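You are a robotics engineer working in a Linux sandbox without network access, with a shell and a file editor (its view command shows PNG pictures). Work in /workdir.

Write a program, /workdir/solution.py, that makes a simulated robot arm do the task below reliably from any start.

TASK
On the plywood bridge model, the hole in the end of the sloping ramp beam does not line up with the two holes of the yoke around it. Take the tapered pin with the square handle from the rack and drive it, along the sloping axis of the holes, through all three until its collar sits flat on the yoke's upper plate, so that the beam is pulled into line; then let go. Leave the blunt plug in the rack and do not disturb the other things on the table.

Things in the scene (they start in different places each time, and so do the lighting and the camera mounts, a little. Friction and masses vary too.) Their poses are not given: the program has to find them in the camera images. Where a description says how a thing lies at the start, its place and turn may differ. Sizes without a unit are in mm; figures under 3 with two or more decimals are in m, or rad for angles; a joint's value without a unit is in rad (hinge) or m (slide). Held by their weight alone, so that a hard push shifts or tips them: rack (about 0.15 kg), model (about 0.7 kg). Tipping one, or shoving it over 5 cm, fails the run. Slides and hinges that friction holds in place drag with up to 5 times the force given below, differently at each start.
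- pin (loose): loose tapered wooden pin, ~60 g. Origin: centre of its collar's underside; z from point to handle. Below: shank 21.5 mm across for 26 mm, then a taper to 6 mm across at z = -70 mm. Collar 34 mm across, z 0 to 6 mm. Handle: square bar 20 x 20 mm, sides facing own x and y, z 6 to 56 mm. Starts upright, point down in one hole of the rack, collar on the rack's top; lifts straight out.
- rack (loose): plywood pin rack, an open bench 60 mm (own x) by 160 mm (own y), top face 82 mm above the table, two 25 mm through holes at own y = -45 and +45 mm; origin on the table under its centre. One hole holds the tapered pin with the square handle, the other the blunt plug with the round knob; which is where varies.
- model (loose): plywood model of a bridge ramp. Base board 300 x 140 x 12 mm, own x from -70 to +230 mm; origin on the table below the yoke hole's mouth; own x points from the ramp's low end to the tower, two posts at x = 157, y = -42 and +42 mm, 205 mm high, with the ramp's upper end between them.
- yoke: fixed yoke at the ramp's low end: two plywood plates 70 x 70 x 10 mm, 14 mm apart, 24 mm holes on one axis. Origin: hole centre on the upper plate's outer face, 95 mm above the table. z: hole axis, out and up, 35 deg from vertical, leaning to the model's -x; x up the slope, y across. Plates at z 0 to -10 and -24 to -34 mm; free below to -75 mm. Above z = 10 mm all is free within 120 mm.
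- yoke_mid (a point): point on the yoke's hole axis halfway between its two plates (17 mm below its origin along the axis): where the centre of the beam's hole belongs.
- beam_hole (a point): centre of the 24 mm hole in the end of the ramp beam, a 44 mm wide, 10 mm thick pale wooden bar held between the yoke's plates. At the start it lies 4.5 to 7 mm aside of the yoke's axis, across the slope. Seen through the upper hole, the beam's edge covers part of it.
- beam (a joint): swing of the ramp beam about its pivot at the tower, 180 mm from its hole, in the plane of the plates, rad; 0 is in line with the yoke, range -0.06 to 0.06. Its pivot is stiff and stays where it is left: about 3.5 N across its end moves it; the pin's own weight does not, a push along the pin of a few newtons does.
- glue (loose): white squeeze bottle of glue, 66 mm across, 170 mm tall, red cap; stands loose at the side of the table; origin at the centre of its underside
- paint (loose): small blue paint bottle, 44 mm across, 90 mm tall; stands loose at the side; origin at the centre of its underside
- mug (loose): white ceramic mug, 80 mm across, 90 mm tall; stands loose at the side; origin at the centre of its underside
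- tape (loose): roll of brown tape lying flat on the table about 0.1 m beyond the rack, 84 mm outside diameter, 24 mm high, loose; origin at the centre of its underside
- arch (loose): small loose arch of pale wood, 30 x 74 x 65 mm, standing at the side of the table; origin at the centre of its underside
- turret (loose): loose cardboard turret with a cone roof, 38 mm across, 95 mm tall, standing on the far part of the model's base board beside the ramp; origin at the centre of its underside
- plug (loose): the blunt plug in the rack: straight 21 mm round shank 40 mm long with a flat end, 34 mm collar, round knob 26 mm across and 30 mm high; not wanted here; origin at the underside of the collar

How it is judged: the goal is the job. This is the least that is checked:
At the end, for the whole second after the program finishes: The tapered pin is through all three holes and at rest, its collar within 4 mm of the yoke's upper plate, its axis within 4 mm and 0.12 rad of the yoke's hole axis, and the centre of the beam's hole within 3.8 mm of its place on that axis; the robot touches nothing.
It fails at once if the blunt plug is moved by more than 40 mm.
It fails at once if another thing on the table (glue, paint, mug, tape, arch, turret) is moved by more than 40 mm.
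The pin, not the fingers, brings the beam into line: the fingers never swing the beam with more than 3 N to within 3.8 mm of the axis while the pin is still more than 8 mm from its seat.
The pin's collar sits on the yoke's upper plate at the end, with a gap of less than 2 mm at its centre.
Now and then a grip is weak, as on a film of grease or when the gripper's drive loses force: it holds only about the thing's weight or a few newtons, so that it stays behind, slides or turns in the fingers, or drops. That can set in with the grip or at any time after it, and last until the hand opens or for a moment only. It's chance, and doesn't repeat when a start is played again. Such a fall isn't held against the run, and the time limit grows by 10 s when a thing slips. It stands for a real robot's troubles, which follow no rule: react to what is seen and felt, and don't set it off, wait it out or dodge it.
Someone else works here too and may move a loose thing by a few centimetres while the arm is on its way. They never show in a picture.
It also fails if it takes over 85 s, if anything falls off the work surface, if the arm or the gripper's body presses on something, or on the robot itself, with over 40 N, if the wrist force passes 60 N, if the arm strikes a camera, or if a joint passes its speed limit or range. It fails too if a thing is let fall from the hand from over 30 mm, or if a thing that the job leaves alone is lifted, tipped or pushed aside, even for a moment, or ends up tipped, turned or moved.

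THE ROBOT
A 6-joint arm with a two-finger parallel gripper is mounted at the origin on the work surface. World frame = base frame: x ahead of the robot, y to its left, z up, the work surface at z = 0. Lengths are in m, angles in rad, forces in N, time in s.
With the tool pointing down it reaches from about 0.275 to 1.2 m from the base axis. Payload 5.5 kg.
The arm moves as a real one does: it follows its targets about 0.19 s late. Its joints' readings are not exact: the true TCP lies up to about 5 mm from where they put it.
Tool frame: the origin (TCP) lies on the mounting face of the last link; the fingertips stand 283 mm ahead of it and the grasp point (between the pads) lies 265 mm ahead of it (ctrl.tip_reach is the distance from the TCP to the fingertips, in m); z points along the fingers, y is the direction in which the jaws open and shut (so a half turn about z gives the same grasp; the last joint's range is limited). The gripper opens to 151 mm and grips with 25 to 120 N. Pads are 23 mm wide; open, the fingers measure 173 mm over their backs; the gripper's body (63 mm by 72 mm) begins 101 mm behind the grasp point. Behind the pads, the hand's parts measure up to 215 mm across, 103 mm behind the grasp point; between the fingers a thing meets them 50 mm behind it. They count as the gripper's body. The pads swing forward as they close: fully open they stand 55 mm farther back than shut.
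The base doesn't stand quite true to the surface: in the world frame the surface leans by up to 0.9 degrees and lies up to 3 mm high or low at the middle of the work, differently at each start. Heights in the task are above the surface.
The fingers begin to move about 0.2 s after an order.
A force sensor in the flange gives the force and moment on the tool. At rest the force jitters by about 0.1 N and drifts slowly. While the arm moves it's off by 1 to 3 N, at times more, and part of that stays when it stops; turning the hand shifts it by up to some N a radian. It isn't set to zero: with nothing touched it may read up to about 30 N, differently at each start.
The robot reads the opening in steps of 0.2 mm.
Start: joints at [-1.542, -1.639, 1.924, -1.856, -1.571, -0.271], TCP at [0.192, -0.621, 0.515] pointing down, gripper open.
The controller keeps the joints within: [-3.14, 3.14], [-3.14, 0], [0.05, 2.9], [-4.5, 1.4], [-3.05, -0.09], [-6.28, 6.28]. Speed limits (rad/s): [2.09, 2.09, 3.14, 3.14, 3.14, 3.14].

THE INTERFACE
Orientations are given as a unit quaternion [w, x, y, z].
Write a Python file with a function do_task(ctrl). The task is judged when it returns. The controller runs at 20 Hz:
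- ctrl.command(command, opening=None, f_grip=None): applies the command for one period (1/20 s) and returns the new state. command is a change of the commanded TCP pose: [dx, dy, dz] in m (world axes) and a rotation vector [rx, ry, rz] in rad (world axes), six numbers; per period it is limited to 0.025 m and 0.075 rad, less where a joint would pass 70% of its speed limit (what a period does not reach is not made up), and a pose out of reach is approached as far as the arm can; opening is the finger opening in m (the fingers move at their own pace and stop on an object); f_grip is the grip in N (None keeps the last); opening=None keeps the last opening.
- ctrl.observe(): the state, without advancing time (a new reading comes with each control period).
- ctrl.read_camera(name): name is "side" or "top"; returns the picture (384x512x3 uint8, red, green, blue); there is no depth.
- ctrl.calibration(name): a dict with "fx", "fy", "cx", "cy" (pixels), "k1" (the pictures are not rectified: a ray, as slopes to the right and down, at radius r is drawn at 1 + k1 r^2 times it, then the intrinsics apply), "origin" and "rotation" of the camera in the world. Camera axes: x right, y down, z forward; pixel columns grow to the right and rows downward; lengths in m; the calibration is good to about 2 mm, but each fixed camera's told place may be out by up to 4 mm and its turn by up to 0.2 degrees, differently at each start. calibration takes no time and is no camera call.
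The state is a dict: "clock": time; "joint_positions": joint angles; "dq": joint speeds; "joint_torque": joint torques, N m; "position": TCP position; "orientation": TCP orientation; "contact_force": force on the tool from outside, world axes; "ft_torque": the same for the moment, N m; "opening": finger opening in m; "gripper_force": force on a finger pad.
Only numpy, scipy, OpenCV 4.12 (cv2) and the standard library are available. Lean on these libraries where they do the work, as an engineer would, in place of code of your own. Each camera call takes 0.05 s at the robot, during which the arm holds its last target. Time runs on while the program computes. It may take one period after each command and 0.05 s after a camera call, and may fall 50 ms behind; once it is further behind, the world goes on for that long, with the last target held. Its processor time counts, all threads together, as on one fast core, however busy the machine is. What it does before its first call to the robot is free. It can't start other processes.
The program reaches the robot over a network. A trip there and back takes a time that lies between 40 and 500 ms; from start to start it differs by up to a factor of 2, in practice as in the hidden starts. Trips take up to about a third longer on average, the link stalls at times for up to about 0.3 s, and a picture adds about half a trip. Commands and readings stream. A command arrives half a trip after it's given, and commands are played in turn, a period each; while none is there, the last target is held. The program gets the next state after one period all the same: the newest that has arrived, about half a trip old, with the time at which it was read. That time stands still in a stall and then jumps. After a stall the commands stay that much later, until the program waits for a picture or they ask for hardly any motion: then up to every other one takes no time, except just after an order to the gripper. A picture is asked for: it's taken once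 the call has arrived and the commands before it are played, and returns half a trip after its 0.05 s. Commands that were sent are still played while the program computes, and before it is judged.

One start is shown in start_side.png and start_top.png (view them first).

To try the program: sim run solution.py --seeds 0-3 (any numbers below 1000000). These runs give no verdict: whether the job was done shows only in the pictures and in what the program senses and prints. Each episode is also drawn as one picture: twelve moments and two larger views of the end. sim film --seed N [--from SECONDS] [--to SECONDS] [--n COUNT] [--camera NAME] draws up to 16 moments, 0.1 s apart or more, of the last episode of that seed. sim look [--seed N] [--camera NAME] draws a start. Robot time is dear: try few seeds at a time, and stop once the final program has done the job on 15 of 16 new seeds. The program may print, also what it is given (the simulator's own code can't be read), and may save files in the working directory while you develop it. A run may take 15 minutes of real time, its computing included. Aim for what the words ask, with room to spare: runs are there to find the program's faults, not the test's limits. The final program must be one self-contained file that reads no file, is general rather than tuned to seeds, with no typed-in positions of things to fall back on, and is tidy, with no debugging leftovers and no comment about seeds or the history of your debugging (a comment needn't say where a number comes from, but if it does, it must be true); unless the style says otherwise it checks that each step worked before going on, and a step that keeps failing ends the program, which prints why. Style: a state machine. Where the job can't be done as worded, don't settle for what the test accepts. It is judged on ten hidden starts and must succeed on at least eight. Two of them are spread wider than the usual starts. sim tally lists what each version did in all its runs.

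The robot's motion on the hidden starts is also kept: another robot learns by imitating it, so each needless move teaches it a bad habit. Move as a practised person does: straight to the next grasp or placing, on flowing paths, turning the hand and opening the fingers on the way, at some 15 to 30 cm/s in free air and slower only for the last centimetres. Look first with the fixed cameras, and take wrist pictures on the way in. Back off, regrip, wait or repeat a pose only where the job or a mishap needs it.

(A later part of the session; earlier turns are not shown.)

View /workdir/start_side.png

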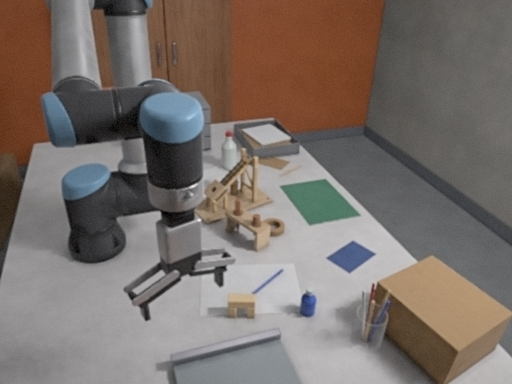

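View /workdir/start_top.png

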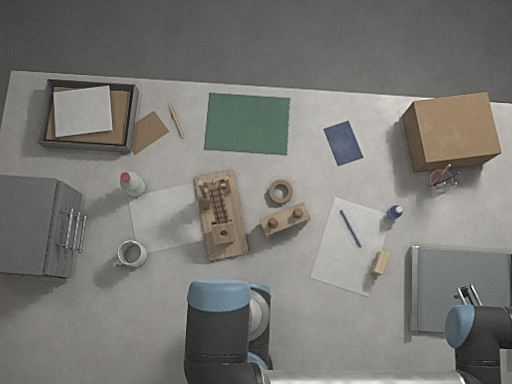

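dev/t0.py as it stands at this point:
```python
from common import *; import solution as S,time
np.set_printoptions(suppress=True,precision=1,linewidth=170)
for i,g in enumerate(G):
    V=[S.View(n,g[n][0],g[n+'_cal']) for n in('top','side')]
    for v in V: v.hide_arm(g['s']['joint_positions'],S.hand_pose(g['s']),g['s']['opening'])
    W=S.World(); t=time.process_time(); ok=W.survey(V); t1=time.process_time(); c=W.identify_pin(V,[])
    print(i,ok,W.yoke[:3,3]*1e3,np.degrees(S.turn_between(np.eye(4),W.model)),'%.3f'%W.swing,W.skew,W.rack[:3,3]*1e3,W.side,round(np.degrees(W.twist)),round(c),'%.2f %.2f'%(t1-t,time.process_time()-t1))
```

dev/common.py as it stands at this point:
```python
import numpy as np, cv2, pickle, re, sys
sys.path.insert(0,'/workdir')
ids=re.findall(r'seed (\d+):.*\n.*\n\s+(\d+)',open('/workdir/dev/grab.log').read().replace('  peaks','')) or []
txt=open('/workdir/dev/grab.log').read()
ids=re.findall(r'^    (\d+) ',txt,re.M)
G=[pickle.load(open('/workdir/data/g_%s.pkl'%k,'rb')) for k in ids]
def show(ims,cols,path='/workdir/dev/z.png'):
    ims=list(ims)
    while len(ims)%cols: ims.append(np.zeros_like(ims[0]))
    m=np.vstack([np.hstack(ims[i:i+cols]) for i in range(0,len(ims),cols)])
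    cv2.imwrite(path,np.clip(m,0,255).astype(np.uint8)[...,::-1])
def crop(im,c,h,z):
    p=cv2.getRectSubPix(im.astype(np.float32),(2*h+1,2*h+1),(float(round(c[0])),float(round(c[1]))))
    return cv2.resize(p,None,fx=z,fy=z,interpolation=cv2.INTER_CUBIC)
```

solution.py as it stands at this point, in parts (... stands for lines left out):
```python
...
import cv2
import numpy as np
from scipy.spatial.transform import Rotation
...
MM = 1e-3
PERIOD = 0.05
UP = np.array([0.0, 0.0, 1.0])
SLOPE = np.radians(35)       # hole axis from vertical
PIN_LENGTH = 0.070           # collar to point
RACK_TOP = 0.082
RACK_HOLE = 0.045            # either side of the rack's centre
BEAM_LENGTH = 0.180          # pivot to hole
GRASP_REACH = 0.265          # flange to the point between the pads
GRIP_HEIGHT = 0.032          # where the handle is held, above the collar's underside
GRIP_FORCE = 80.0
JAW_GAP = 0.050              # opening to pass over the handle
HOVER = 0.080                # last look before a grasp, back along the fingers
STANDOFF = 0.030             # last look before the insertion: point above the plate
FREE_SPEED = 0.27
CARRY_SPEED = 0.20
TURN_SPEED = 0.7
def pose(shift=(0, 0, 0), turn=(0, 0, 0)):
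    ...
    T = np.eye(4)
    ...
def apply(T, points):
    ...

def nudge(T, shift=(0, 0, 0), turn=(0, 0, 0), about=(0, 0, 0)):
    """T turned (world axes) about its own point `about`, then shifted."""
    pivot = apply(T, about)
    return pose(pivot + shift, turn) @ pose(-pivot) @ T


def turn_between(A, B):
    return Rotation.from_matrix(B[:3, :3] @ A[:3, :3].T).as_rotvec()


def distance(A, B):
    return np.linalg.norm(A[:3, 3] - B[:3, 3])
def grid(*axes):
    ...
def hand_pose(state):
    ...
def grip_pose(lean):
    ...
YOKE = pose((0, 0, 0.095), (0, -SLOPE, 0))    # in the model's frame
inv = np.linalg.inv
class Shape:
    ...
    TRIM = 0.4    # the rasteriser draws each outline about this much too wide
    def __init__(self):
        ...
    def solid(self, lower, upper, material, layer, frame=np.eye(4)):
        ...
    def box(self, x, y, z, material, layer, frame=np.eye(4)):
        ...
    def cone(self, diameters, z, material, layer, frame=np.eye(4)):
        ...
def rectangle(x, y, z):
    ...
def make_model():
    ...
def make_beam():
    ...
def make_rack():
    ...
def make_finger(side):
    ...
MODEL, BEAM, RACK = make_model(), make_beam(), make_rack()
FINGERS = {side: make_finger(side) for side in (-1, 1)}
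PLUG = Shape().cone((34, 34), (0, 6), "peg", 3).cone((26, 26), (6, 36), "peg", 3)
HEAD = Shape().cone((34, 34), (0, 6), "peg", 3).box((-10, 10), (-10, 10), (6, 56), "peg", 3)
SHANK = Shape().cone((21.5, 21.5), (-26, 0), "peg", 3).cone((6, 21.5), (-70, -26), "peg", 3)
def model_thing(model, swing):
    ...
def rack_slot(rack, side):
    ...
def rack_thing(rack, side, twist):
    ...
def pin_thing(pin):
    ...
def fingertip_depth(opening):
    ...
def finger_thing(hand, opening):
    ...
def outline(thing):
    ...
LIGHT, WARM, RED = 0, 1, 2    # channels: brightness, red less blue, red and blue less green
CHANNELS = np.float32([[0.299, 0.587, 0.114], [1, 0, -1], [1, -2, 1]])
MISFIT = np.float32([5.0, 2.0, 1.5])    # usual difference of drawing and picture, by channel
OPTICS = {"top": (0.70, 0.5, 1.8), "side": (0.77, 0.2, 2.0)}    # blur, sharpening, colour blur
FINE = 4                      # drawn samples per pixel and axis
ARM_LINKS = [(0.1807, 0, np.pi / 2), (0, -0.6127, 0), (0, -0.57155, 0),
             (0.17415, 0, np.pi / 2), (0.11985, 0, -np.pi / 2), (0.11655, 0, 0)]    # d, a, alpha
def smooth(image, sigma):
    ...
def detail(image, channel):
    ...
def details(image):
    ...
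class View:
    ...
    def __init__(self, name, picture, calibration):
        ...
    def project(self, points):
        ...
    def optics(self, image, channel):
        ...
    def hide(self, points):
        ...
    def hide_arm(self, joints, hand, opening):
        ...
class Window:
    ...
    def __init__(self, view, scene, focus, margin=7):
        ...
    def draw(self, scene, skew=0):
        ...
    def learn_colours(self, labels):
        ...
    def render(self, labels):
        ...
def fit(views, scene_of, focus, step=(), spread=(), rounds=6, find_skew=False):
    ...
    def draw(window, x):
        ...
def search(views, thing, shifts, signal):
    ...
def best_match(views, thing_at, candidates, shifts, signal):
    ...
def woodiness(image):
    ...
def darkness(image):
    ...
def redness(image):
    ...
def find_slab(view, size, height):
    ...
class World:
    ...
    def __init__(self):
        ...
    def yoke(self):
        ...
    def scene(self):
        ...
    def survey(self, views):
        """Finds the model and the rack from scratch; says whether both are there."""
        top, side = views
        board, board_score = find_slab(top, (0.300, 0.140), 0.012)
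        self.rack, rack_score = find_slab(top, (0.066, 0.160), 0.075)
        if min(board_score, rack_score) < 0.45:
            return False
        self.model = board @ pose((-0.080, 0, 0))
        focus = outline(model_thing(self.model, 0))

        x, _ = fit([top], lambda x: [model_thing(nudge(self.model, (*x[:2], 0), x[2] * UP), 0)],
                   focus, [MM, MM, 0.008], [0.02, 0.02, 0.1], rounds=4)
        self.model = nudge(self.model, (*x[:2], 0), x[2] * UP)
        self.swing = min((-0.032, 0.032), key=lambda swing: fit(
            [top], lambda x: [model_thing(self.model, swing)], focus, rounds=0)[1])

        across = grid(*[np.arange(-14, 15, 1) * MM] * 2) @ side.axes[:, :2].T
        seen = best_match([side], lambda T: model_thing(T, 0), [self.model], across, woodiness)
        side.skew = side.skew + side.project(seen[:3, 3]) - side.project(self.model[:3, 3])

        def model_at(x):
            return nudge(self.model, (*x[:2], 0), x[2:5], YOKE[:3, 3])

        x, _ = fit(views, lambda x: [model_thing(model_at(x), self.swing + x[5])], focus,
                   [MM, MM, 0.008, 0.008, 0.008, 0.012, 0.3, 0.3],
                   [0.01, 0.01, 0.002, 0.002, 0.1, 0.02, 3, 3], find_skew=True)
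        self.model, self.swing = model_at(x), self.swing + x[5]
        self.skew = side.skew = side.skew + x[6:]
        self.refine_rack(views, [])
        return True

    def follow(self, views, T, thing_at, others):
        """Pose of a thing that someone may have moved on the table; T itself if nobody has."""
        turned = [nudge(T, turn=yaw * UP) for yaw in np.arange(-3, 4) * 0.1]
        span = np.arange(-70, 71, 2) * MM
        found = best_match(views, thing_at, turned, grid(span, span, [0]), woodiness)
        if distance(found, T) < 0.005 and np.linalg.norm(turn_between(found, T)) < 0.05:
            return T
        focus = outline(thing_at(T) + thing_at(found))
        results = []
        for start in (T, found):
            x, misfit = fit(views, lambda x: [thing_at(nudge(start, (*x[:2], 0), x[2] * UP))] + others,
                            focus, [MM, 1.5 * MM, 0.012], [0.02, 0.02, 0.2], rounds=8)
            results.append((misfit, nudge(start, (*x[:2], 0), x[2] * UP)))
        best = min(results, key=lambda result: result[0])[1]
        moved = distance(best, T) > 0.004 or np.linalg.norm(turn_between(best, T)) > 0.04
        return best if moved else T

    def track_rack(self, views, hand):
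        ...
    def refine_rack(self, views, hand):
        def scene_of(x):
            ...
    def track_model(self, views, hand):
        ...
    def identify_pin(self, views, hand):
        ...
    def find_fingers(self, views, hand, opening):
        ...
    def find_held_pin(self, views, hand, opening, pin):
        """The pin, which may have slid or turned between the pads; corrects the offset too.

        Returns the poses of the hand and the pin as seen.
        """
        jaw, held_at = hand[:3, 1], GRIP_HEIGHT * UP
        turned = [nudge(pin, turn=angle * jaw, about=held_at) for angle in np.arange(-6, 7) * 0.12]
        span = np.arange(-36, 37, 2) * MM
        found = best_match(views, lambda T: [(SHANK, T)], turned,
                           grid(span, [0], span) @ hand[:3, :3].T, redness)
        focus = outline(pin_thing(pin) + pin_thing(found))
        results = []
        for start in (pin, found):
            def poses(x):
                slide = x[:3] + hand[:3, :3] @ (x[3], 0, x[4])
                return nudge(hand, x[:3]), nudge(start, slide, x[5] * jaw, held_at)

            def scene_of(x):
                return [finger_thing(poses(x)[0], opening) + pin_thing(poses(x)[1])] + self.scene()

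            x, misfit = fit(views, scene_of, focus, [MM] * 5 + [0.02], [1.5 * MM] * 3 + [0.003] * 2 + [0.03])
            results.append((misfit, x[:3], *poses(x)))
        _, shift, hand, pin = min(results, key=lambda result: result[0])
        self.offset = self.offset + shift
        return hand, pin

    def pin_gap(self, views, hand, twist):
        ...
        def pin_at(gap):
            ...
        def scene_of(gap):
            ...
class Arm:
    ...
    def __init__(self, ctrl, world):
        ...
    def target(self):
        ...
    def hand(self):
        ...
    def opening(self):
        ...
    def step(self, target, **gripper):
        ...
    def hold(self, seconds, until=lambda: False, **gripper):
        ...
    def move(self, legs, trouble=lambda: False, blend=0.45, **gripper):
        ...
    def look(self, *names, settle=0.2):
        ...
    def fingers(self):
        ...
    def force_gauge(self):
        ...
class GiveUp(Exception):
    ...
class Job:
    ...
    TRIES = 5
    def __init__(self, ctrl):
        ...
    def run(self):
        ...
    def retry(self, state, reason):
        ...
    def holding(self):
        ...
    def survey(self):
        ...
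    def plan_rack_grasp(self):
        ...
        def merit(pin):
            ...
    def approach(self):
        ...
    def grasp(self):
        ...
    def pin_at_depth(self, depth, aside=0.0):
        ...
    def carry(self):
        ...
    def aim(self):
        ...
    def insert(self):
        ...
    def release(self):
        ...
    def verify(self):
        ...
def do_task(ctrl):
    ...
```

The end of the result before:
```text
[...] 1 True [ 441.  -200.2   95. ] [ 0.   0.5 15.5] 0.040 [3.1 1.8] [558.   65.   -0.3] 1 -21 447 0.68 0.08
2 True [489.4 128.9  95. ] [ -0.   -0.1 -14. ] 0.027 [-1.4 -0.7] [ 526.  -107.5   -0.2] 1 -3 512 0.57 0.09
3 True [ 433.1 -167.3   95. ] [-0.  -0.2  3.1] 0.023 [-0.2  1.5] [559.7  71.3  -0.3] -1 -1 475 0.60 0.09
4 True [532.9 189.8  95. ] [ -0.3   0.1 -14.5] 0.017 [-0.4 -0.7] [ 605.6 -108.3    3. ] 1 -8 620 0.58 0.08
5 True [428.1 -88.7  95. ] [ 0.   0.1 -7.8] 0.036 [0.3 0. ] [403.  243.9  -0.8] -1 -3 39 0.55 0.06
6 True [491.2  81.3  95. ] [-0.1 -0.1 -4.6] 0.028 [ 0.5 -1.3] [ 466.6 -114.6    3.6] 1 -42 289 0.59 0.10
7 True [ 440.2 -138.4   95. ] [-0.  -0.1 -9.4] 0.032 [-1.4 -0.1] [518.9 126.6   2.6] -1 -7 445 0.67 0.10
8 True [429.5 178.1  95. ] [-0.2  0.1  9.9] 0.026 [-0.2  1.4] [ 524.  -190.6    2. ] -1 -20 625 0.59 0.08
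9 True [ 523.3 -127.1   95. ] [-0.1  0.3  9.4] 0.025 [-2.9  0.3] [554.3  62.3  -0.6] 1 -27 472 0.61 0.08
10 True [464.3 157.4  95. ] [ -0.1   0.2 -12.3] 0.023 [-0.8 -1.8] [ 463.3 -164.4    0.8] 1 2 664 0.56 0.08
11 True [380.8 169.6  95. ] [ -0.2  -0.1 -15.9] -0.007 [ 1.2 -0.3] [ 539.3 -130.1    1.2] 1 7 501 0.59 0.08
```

```bash
cd /workdir; python3 - <<'E'
s=open('solution.py').read()
old=s[s.index("        x, _ = fit([top], lambda x: [model_thing(nudge(self.model, (*x[:2], 0), x[2] * UP), 0)]"):s.index("        across = grid(*[np.arange(-14")]
s=s.replace(old,'''        results = []
        for swing in (-0.032, 0.032):
            x, misfit = fit([top], lambda x: [model_thing(slid(self.model, x), swing)], focus,
                            [MM, MM, 0.008], [0.02, 0.02, 0.1])
            results.append((misfit, swing, slid(self.model, x)))
        _, self.swing, self.model = min(results, key=lambda result: result[0])

''')
s=s.replace('''def turn_between''','''def slid(T, x):
    """T moved on the table by x = (dx, dy, yaw)."""
    return nudge(T, (x[0], x[1], 0), x[2] * UP)


def turn_between''')
s=s.replace("nudge(start, (*x[:2], 0), x[2] * UP)","slid(start, x)")
s=s.replace("[0.01, 0.01, 0.002, 0.002, 0.1, 0.02, 3, 3]","[0.01, 0.01, 0.002, 0.002, 0.1, 0.003, 3, 3]")
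open('solution.py','w').write(s)
E
cd dev; OMP_NUM_THREADS=1 OPENBLAS_NUM_THREADS=1 python3 t0.py; cd ..; sim run dev/wrap.py --seeds 3-5
```

```text
0 True [450.8 190.2  95. ] [ -0.1   0.  -16.8] 0.029 [-1.2 -0.2] [422.5 -94.2  -0.3] -1 41 328 0.76 0.10
1 True [ 441.3 -200.2   95. ] [ 0.1  0.5 15.5] 0.036 [3.1 1.9] [558.   65.   -0.1] 1 -21 438 0.75 0.08
2 True [489.6 129.   95. ] [ -0.1  -0.1 -14. ] 0.031 [-1.4 -0.7] [ 526.  -107.5   -0.2] 1 -3 518 0.63 0.08
3 True [ 432.9 -166.8   95. ] [-0.  -0.3  2.9] 0.030 [-0.2  1.5] [559.5  71.2  -0. ] -1 -1 478 0.70 0.08
4 True [533.2 190.3  95. ] [ -0.3   0.1 -14.5] 0.028 [-0.4 -0.7] [ 605.7 -108.4    2.9] 1 -8 629 0.63 0.08
5 True [428.2 -88.8  95. ] [ 0.1  0.1 -7.7] 0.034 [0.2 0.1] [403.  243.9  -0.8] -1 -3 39 0.62 0.05
6 True [491.3  81.7  95. ] [-0.2 -0.1 -4.7] 0.031 [ 0.5 -1.3] [ 466.6 -114.6    3.6] 1 -43 291 0.61 0.09
7 True [ 440.2 -138.3   95. ] [-0.  -0.2 -9.4] 0.032 [-1.4 -0. ] [518.9 126.5   2.7] -1 -8 446 0.68 0.09
8 True [429.4 178.5  95. ] [-0.2  0.1  9.8] 0.030 [-0.2  1.3] [ 524.  -190.5    1.7] -1 -20 631 0.73 0.08
9 True [ 523.4 -126.8   95. ] [-0.1  0.3  9.4] 0.030 [-2.9  0.3] [554.4  62.4  -0.7] 1 -27 473 0.69 0.08
10 True [464.5 157.7  95. ] [ -0.1   0.2 -12.3] 0.030 [-0.9 -1.9] [ 463.4 -164.4    0.4] 1 3 661 0.64 0.09
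11 True [380.6 169.   95. ] [ -0.2  -0.1 -16. ] -0.029 [ 1.2 -0.5] [ 539.3 -130.1    0.8] 1 7 514 0.69 0.08
seed 3: ran (23.72 s, 1.44 s of it while the program computed)
  peaks (forces smoothed over 0.04 s; joint_speed as a share of its limit): {'wrist_N': 36.19, 'joint_speed': 0.33}
  printed:
    id 1702299
      0.0 survey yoke [ 432.9 -166.7   95. ] sw 0.030 rack [559.4  71.1  -0. ] side -1 tw -2 off [0. 0. 0.] lag 0.68
      1.1 approach yoke [ 433.2 -166.2   94.4] sw 0.030 rack [559.2  71.4  -0.3] side -1 tw -3 off [ 0.1 -3.5 -0.1] lag 0.69
      7.3 grasp open 17.2 gf 79
      9.7 carry open 17.2 gf 80
     12.6 aim yoke [ 433.4 -166.    94.2] sw 0.030 rack [559.2  71.4  -0.3] side -1 tw None off [ 0.5 -3.2  0. ] lag 0.69 grip [-1.9  0.  29.6] 35.1
     13.6 insert open 17.2 gf 82
     19.8 release 
    The pin is seated (gap seen: -1.9 mm).
     21.4 verify yoke [ 433.6 -166.    95.1] sw 0.030 rack [559.2  71.4  -0.3] side -1 tw None off [ 0.5 -3.2  0. ] lag 0.69
seed 4: ran (22.87 s, 1.78 s of it while the program computed)
  peaks (forces smoothed over 0.04 s; joint_speed as a share of its limit): {'wrist_N': 29.62, 'joint_speed': 0.23}
  printed:
    id 1901648
      0.0 survey yoke [533.1 190.3  95. ] sw 0.028 rack [ 605.7 -108.3    3. ] side 1 tw -7 off [0. 0. 0.] lag 0.56
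      0.9 approach yoke [532.9 190.2  95.2] sw 0.028 rack [ 605.8 -108.4    3.4] side 1 tw -10 off [-2.6 -2.  -5.6] lag 0.59
      6.8 grasp open 17.5 gf 80
      9.1 carry open 17.5 gf 80
     12.2 aim yoke [532.5 190.6  95. ] sw 0.028 rack [ 605.8 -108.4    3.4] side 1 tw None off [-2.9 -2.  -5.8] lag 0.59 grip [-1.2 -0.  34.4] 35.4
     13.0 insert open 17.5 gf 82
     18.9 release 
    The pin is seated (gap seen: 2.2 mm).
     20.5 verify yoke [533.  190.4  95.3] sw 0.028 rack [ 605.8 -108.4    3.4] side 1 tw None off [-2.9 -2.  -5.8] lag 0.59
seed 5: ran (16.67 s, 1.23 s of it while the program computed)
  peaks (forces smoothed over 0.04 s; joint_speed as a share of its limit): {'wrist_N': 28.55, 'joint_speed': 0.42}
  printed:
    id 1831872
      0.0 survey yoke [428.1 -88.7  95. ] sw 0.034 rack [402.7 243.7   0.5] side -1 tw -5 off [0. 0. 0.] lag 0.54
      0.8 approach yoke [429.2 -89.1  95.4] sw 0.034 rack [401.2 245.3   4.5] side -1 tw -11 off [ 0.5 11.7 -3.7] lag 0.58
      7.1 grasp open 18.1 gf 62
      9.5 carry open 17.5 gf 80
     12.6 aim yoke [429.2 -89.4  95.6] sw 0.034 rack [401.2 245.3   4.5] side -1 tw None off [-0.1 11.2 -4.3] lag 0.58 grip [-2.3 -0.  31.4] 37.2
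    Giving up: blocked
seed 3 drawn, picture: /workdir/pics/film_19_3.png
seed 4 drawn, picture: /workdir/pics/film_19_4.png
seed 5 drawn, picture: /workdir/pics/film_19_5.png
3 run
```

```bash
cd /workdir/dev; cat >> common.py <<'E'
def load(k):
    f=open('/workdir/data/r_%s.pkl'%k,'rb'); L=[]
    while True:
        try: L.append(pickle.load(f))
        except EOFError: return L
E
cat > rep.py <<'E'
"""replay a logged run offline through the current solution's perception, drawing each fit"""
from common import *; import solution as S, copy
np.set_printoptions(suppress=True,precision=1,linewidth=170)
def looks(k):
    L=load(k); out=[]; cur=None; cal={e[1]:e[2] for e in L if e[0]=='cal'}
    for i,e in enumerate(L):
        if e[0]=='state': cur=dict(name=e[1],W=e[2],pin=e[3],grip=e[4],pics=[],cmds=[]); out.append(cur)
        elif e[0]=='pic': cur['pics'].append((e[1],e[2])); cur['st']=next(x[1] for x in L[i:] if x[0]=='obs')
        elif e[0]=='cmd': cur['cmds'].append(e)
    for c in out: c['cal']=cal
    return out
def setup(c):
    W=S.World(); W.__dict__.update(copy.deepcopy(c['W'])); st=c['st']; hand=S.nudge(S.hand_pose(st),W.offset); V=[]
    for n,im in c['pics']:
        v=S.View(n,im,c['cal'][n]); v.rgb=im
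        if n=='side': v.skew=W.skew
        v.hide_arm(st['joint_positions'],hand,st['opening']); V.append(v)
    return W,V,hand,st['opening']
def drawn(v,scene,centre,z=4,size=(300,300)):
    r=size[0]/z/2-8; d=(centre-v.origin)@v.axes[:,2]*r/v.focal[0]
    w=S.Window(v,scene,centre+S.grid([-d,d],[-d,d],[0])@v.axes.T); L=w.draw(scene); w.learn_colours(L); D=w.render(L); M=np.linalg.inv(S.CHANNELS).T; out=[]
    for a in (w.image@M*1.2*(.7+.3*w.clear[...,None]),D@M*1.2,128+S.details(w.image-D)*[3,6,6]*w.clear[...,None]):
        a=cv2.resize(a.astype(np.float32),None,fx=z,fy=z,interpolation=cv2.INTER_CUBIC)[:size[0],:size[1]]
        o=np.zeros(size+(3,)); o[:a.shape[0],:a.shape[1]]=a; out.append(o)
    return out
def forces(k,every=3):
    C=looks(k)
    for c in C:
        if c['name'] in('insert','release') and c['cmds']:
            W=S.World(); W.__dict__.update(c['W']); Yi=np.linalg.inv(W.yoke); g=np.linalg.inv(c['grip'])
            if c['name']=='insert': f0=c['cmds'][0][3]['contact_force']
            for e in c['cmds'][::every]:
                st=e[3]; a=(Yi@S.nudge(S.hand_pose(st),W.offset)@g)[:3,3]*1e3; b=(Yi@S.nudge(e[5],W.offset)@g)[:3,3]*1e3
                if b[2]<75: print(c['name'],'%.2f cmd %.1f got %.1f'%(st['clock'],70-b[2],70-a[2]),a[:2],(st['contact_force']-f0)@W.yoke[:3,:3],round(st['opening']*1e3,1))
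if __name__=='__main__':
    ims=[]
    for k in sys.argv[1:]:
        C=looks(k)
        for c,n in zip(C,C[1:]+[C[-1]]):
            if not c['pics'] or c['name']=='survey': continue
            c=dict(c,W=n['W']); W,V,hand,op=setup(c)
            for v in V:
                if c['name']=='approach': ims+=drawn(v,W.scene()+[S.finger_thing(hand,op)],S.apply(hand,(0,0,.05)),5)
                if c['name']=='aim' and n['pin'] is not None: ims+=drawn(v,W.scene()+[S.finger_thing(hand,op)+S.pin_thing(n['pin'])],S.apply(n['pin'],(0,0,-.05)),5)
                if c['name']=='verify': ims+=drawn(v,W.scene()+[[(S.HEAD,W.yoke)],S.finger_thing(hand,op)],W.yoke[:3,3]+[0,0,.02],5)
    show(ims,6)
E
python3 rep.py 1702299 1901648 1831872; python3 -c "
from rep import *
for k in (1702299,1901648,1831872): forces(k,4); print()"
```

View /workdir/dev/z.png

```text
insert 14.46 cmd -4.0 got -32.0 [2.2 0. ] [0.  0.4 0.5] 17.2
insert 14.66 cmd -2.8 got -23.8 [ 1.2 -1.1] [-0.2 -0.   0.4] 17.2
insert 14.86 cmd -0.7 got -11.7 [ 0.1 -2. ] [ 0.1 -0.6  0.2] 17.2
insert 15.05 cmd 1.3 got -4.7 [-0.2 -2. ] [-0.5 -0.6  0. ] 17.2
insert 15.24 cmd 3.3 got -2.6 [-0.1 -2.1] [-0.   0.1  0.8] 17.2
insert 15.44 cmd 5.4 got -0.6 [-0.  -2.1] [-0.3 -0.4  0.1] 17.2
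insert 15.66 cmd 7.4 got 1.5 [-0.1 -2.1] [ 0.7 -0.1  0.3] 17.2
insert 15.86 cmd 9.4 got 3.4 [-0.1 -2.1] [-0.1  0.2 -0. ] 17.2
insert 16.02 cmd 11.5 got 5.0 [-0.  -2.1] [-0.4 -0.3  0.2] 17.2
insert 16.26 cmd 13.5 got 7.4 [-0.1 -2.1] [0.4 0.1 0.7] 17.2
insert 16.46 cmd 15.8 got 9.4 [-0.1 -2.1] [-0.   0.1  0.5] 17.2
insert 16.66 cmd 21.3 got 11.5 [-0.1 -2.1] [-0.2  0.2  0.4] 17.2
insert 16.82 cmd 28.3 got 13.1 [-0.1 -2.1] [-0.4 -0.1  0.4] 17.2
insert 17.04 cmd 35.3 got 15.8 [-0.  -2.1] [0.2 0.4 0.7] 17.2
insert 17.23 cmd 42.3 got 20.7 [-0.  -1.8] [ 0.4 -0.1 -0.1] 17.2
insert 17.44 cmd 49.3 got 27.7 [-0.1 -1.2] [-0.2 -0.7  0.8] 17.2
insert 17.66 cmd 56.3 got 35.1 [ 0.1 -1. ] [ 0.3 -2.4  1.1] 17.2
insert 17.86 cmd 61.9 got 42.1 [ 0.3 -0.6] [ 1.9 -0.2  6.1] 17.2
insert 18.05 cmd 64.8 got 48.8 [ 0.5 -0.3] [2.6 0.3 5.3] 17.2
insert 18.25 cmd 66.3 got 55.8 [ 0.5 -0.3] [4.  0.9 3.8] 17.2
insert 18.46 cmd 67.1 got 61.4 [ 0.5 -0.3] [4.1 1.6 4.3] 17.2
insert 18.66 cmd 67.7 got 64.5 [ 0.6 -0.2] [4.3 2.1 4.6] 17.2
insert 18.83 cmd 68.3 got 65.9 [ 0.6 -0.2] [5.  2.  4.4] 17.2
insert 19.04 cmd 68.9 got 66.9 [ 0.7 -0.3] [4.7 2.1 5.2] 17.2
insert 19.26 cmd 69.5 got 67.6 [ 0.6 -0.2] [4.7 2.2 5.2] 17.2
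insert 19.43 cmd 70.0 got 68.1 [ 0.6 -0.2] [5.  2.  5.5] 17.2
insert 19.63 cmd 70.6 got 68.7 [ 0.6 -0.2] [4.9 2.2 5.1] 17.2
release 19.81 cmd 71.1 got 69.0 [ 0.7 -0.3] [ 6.6  5.  17. ] 17.2
release 19.98 cmd 71.1 got 69.2 [ 1.  -0.6] [ 7.   5.8 23.8] 17.2
release 20.18 cmd 71.1 got 69.6 [ 1.2 -1. ] [ 8.2  5.5 30.1] 17.2
release 20.38 cmd 71.1 got 69.9 [ 1.6 -1.3] [ 9.4  5.8 35.6] 17.2
release 20.59 cmd 71.1 got 71.0 [-0. -0.] [0.8 0.1 0.4] 42.3
release 20.81 cmd 68.4 got 71.0 [-0.  0.] [0.9 0.2 0.3] 50.0
release 20.99 cmd 46.4 got 71.1 [-0.  0.] [0.6 0.1 0.8] 50.0
release 21.20 cmd 16.5 got 71.0 [-0.  0.] [0.8 0.2 0.3] 50.0
release 21.39 cmd 5.8 got 67.4 [2.3 0.2] [-0.2  0.4 -0.1] 50.0

insert 13.81 cmd -3.1 got -25.1 [ 1.4 -0.6] [0.2 0.2 0.5] 17.5
insert 14.01 cmd -1.7 got -14.8 [ 0.3 -1.7] [0.5 0.8 1. ] 17.5
insert 14.21 cmd 0.7 got -5.8 [-0.1 -2.1] [0.4 0.4 0.1] 17.5
insert 14.42 cmd 3.0 got -2.7 [-0.  -2.1] [0.4 0.7 0.1] 17.5
insert 14.58 cmd 5.4 got -0.8 [-0.1 -2.1] [0.6 0.6 0.5] 17.5
insert 14.81 cmd 7.8 got 1.9 [-0.  -2.1] [0.3 0.  0.5] 17.5
insert 15.00 cmd 10.1 got 4.1 [-0.  -2.1] [0.2 0.1 0.1] 17.5
insert 15.21 cmd 12.5 got 6.6 [-0.  -2.1] [ 0.5  0.4 -0.1] 17.5
insert 15.41 cmd 14.8 got 8.9 [-0. -2.] [0.3 0.3 0.5] 17.5
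insert 15.61 cmd 18.7 got 11.3 [-0.  -2.1] [0.2 0.5 0.4] 17.5
insert 15.81 cmd 25.5 got 13.6 [-0. -2.] [0.1 0.3 0.7] 17.5
insert 16.01 cmd 32.5 got 16.6 [ 0.  -1.9] [ 0.1 -0.   0.2] 17.5
insert 16.21 cmd 39.5 got 22.2 [ 0.  -1.6] [-0.7  0.2  0.8] 17.5
insert 16.42 cmd 46.5 got 29.3 [-0.  -1.1] [0.1 0.5 0.8] 17.5
insert 16.61 cmd 53.5 got 36.0 [-0.  -0.6] [ 0.7 -0.1 -0.3] 17.5
insert 16.81 cmd 60.1 got 42.9 [ 0.2 -0.3] [ 1.9 -1.   5.5] 17.5
insert 17.01 cmd 63.9 got 49.9 [0.4 0.1] [2.4 0.3 4.7] 17.5
insert 17.22 cmd 65.8 got 57.0 [0.4 0.1] [2.6 0.3 3.5] 17.5
insert 17.40 cmd 66.9 got 61.7 [0.4 0.1] [2.8 0.6 3.4] 17.5
insert 17.61 cmd 67.5 got 64.7 [0.4 0.1] [2.8 0.7 3.6] 17.5
insert 17.81 cmd 68.2 got 66.3 [0.5 0.1] [2.8 0.8 3.6] 17.5
insert 17.99 cmd 68.9 got 67.0 [0.4 0.1] [2.5 1.  3.3] 17.5
insert 18.21 cmd 69.6 got 67.8 [0.4 0.1] [2.4 0.2 3.8] 17.5
insert 18.40 cmd 70.2 got 68.4 [0.4 0.1] [2.4 0.3 3.7] 17.5
insert 18.60 cmd 70.9 got 69.1 [0.4 0.1] [2.1 0.5 3.6] 17.5
insert 18.82 cmd 71.6 got 69.8 [0.4 0.1] [2.4 0.6 4.7] 17.5
release 18.96 cmd 72.1 got 70.1 [0.6 0.2] [ 3.6 -1.  14.9] 17.5
release 19.15 cmd 72.1 got 70.6 [1.1 0.3] [ 6.  -0.8 21.5] 17.5
release 19.34 cmd 72.1 got 71.0 [1.7 0.4] [ 8.2 -1.  27.6] 17.5
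release 19.57 cmd 72.1 got 71.9 [0.4 0.1] [0.1 0.4 0.5] 30.5
release 19.76 cmd 71.2 got 72.1 [ 0. -0.] [0.3 0.8 0.2] 50.0
release 19.93 cmd 54.9 got 72.1 [ 0. -0.] [0.3 0.7 0.8] 50.0
release 20.15 cmd 24.1 got 71.9 [ 0.1 -0. ] [0.3 0.7 0.5] 50.0
release 20.36 cmd 7.8 got 63.9 [ 5.4 -0.1] [-0.1 -0.  -0.3] 50.0

insert 14.14 cmd -3.5 got -26.2 [ 1.9 -0.9] [-0.5  0.3  1.5] 17.5
insert 14.33 cmd -2.2 got -15.1 [ 0.4 -2.1] [0.8 0.1 0.1] 17.5
insert 14.53 cmd 0.2 got -5.9 [-0.1 -2.4] [0.2 0.2 0.4] 17.5
insert 14.73 cmd 2.6 got -2.9 [-0.1 -2.4] [0.3 0.2 0.3] 17.5
insert 14.93 cmd 5.0 got -0.9 [-0.1 -2.5] [0.5 0.2 7.9] 17.5
```

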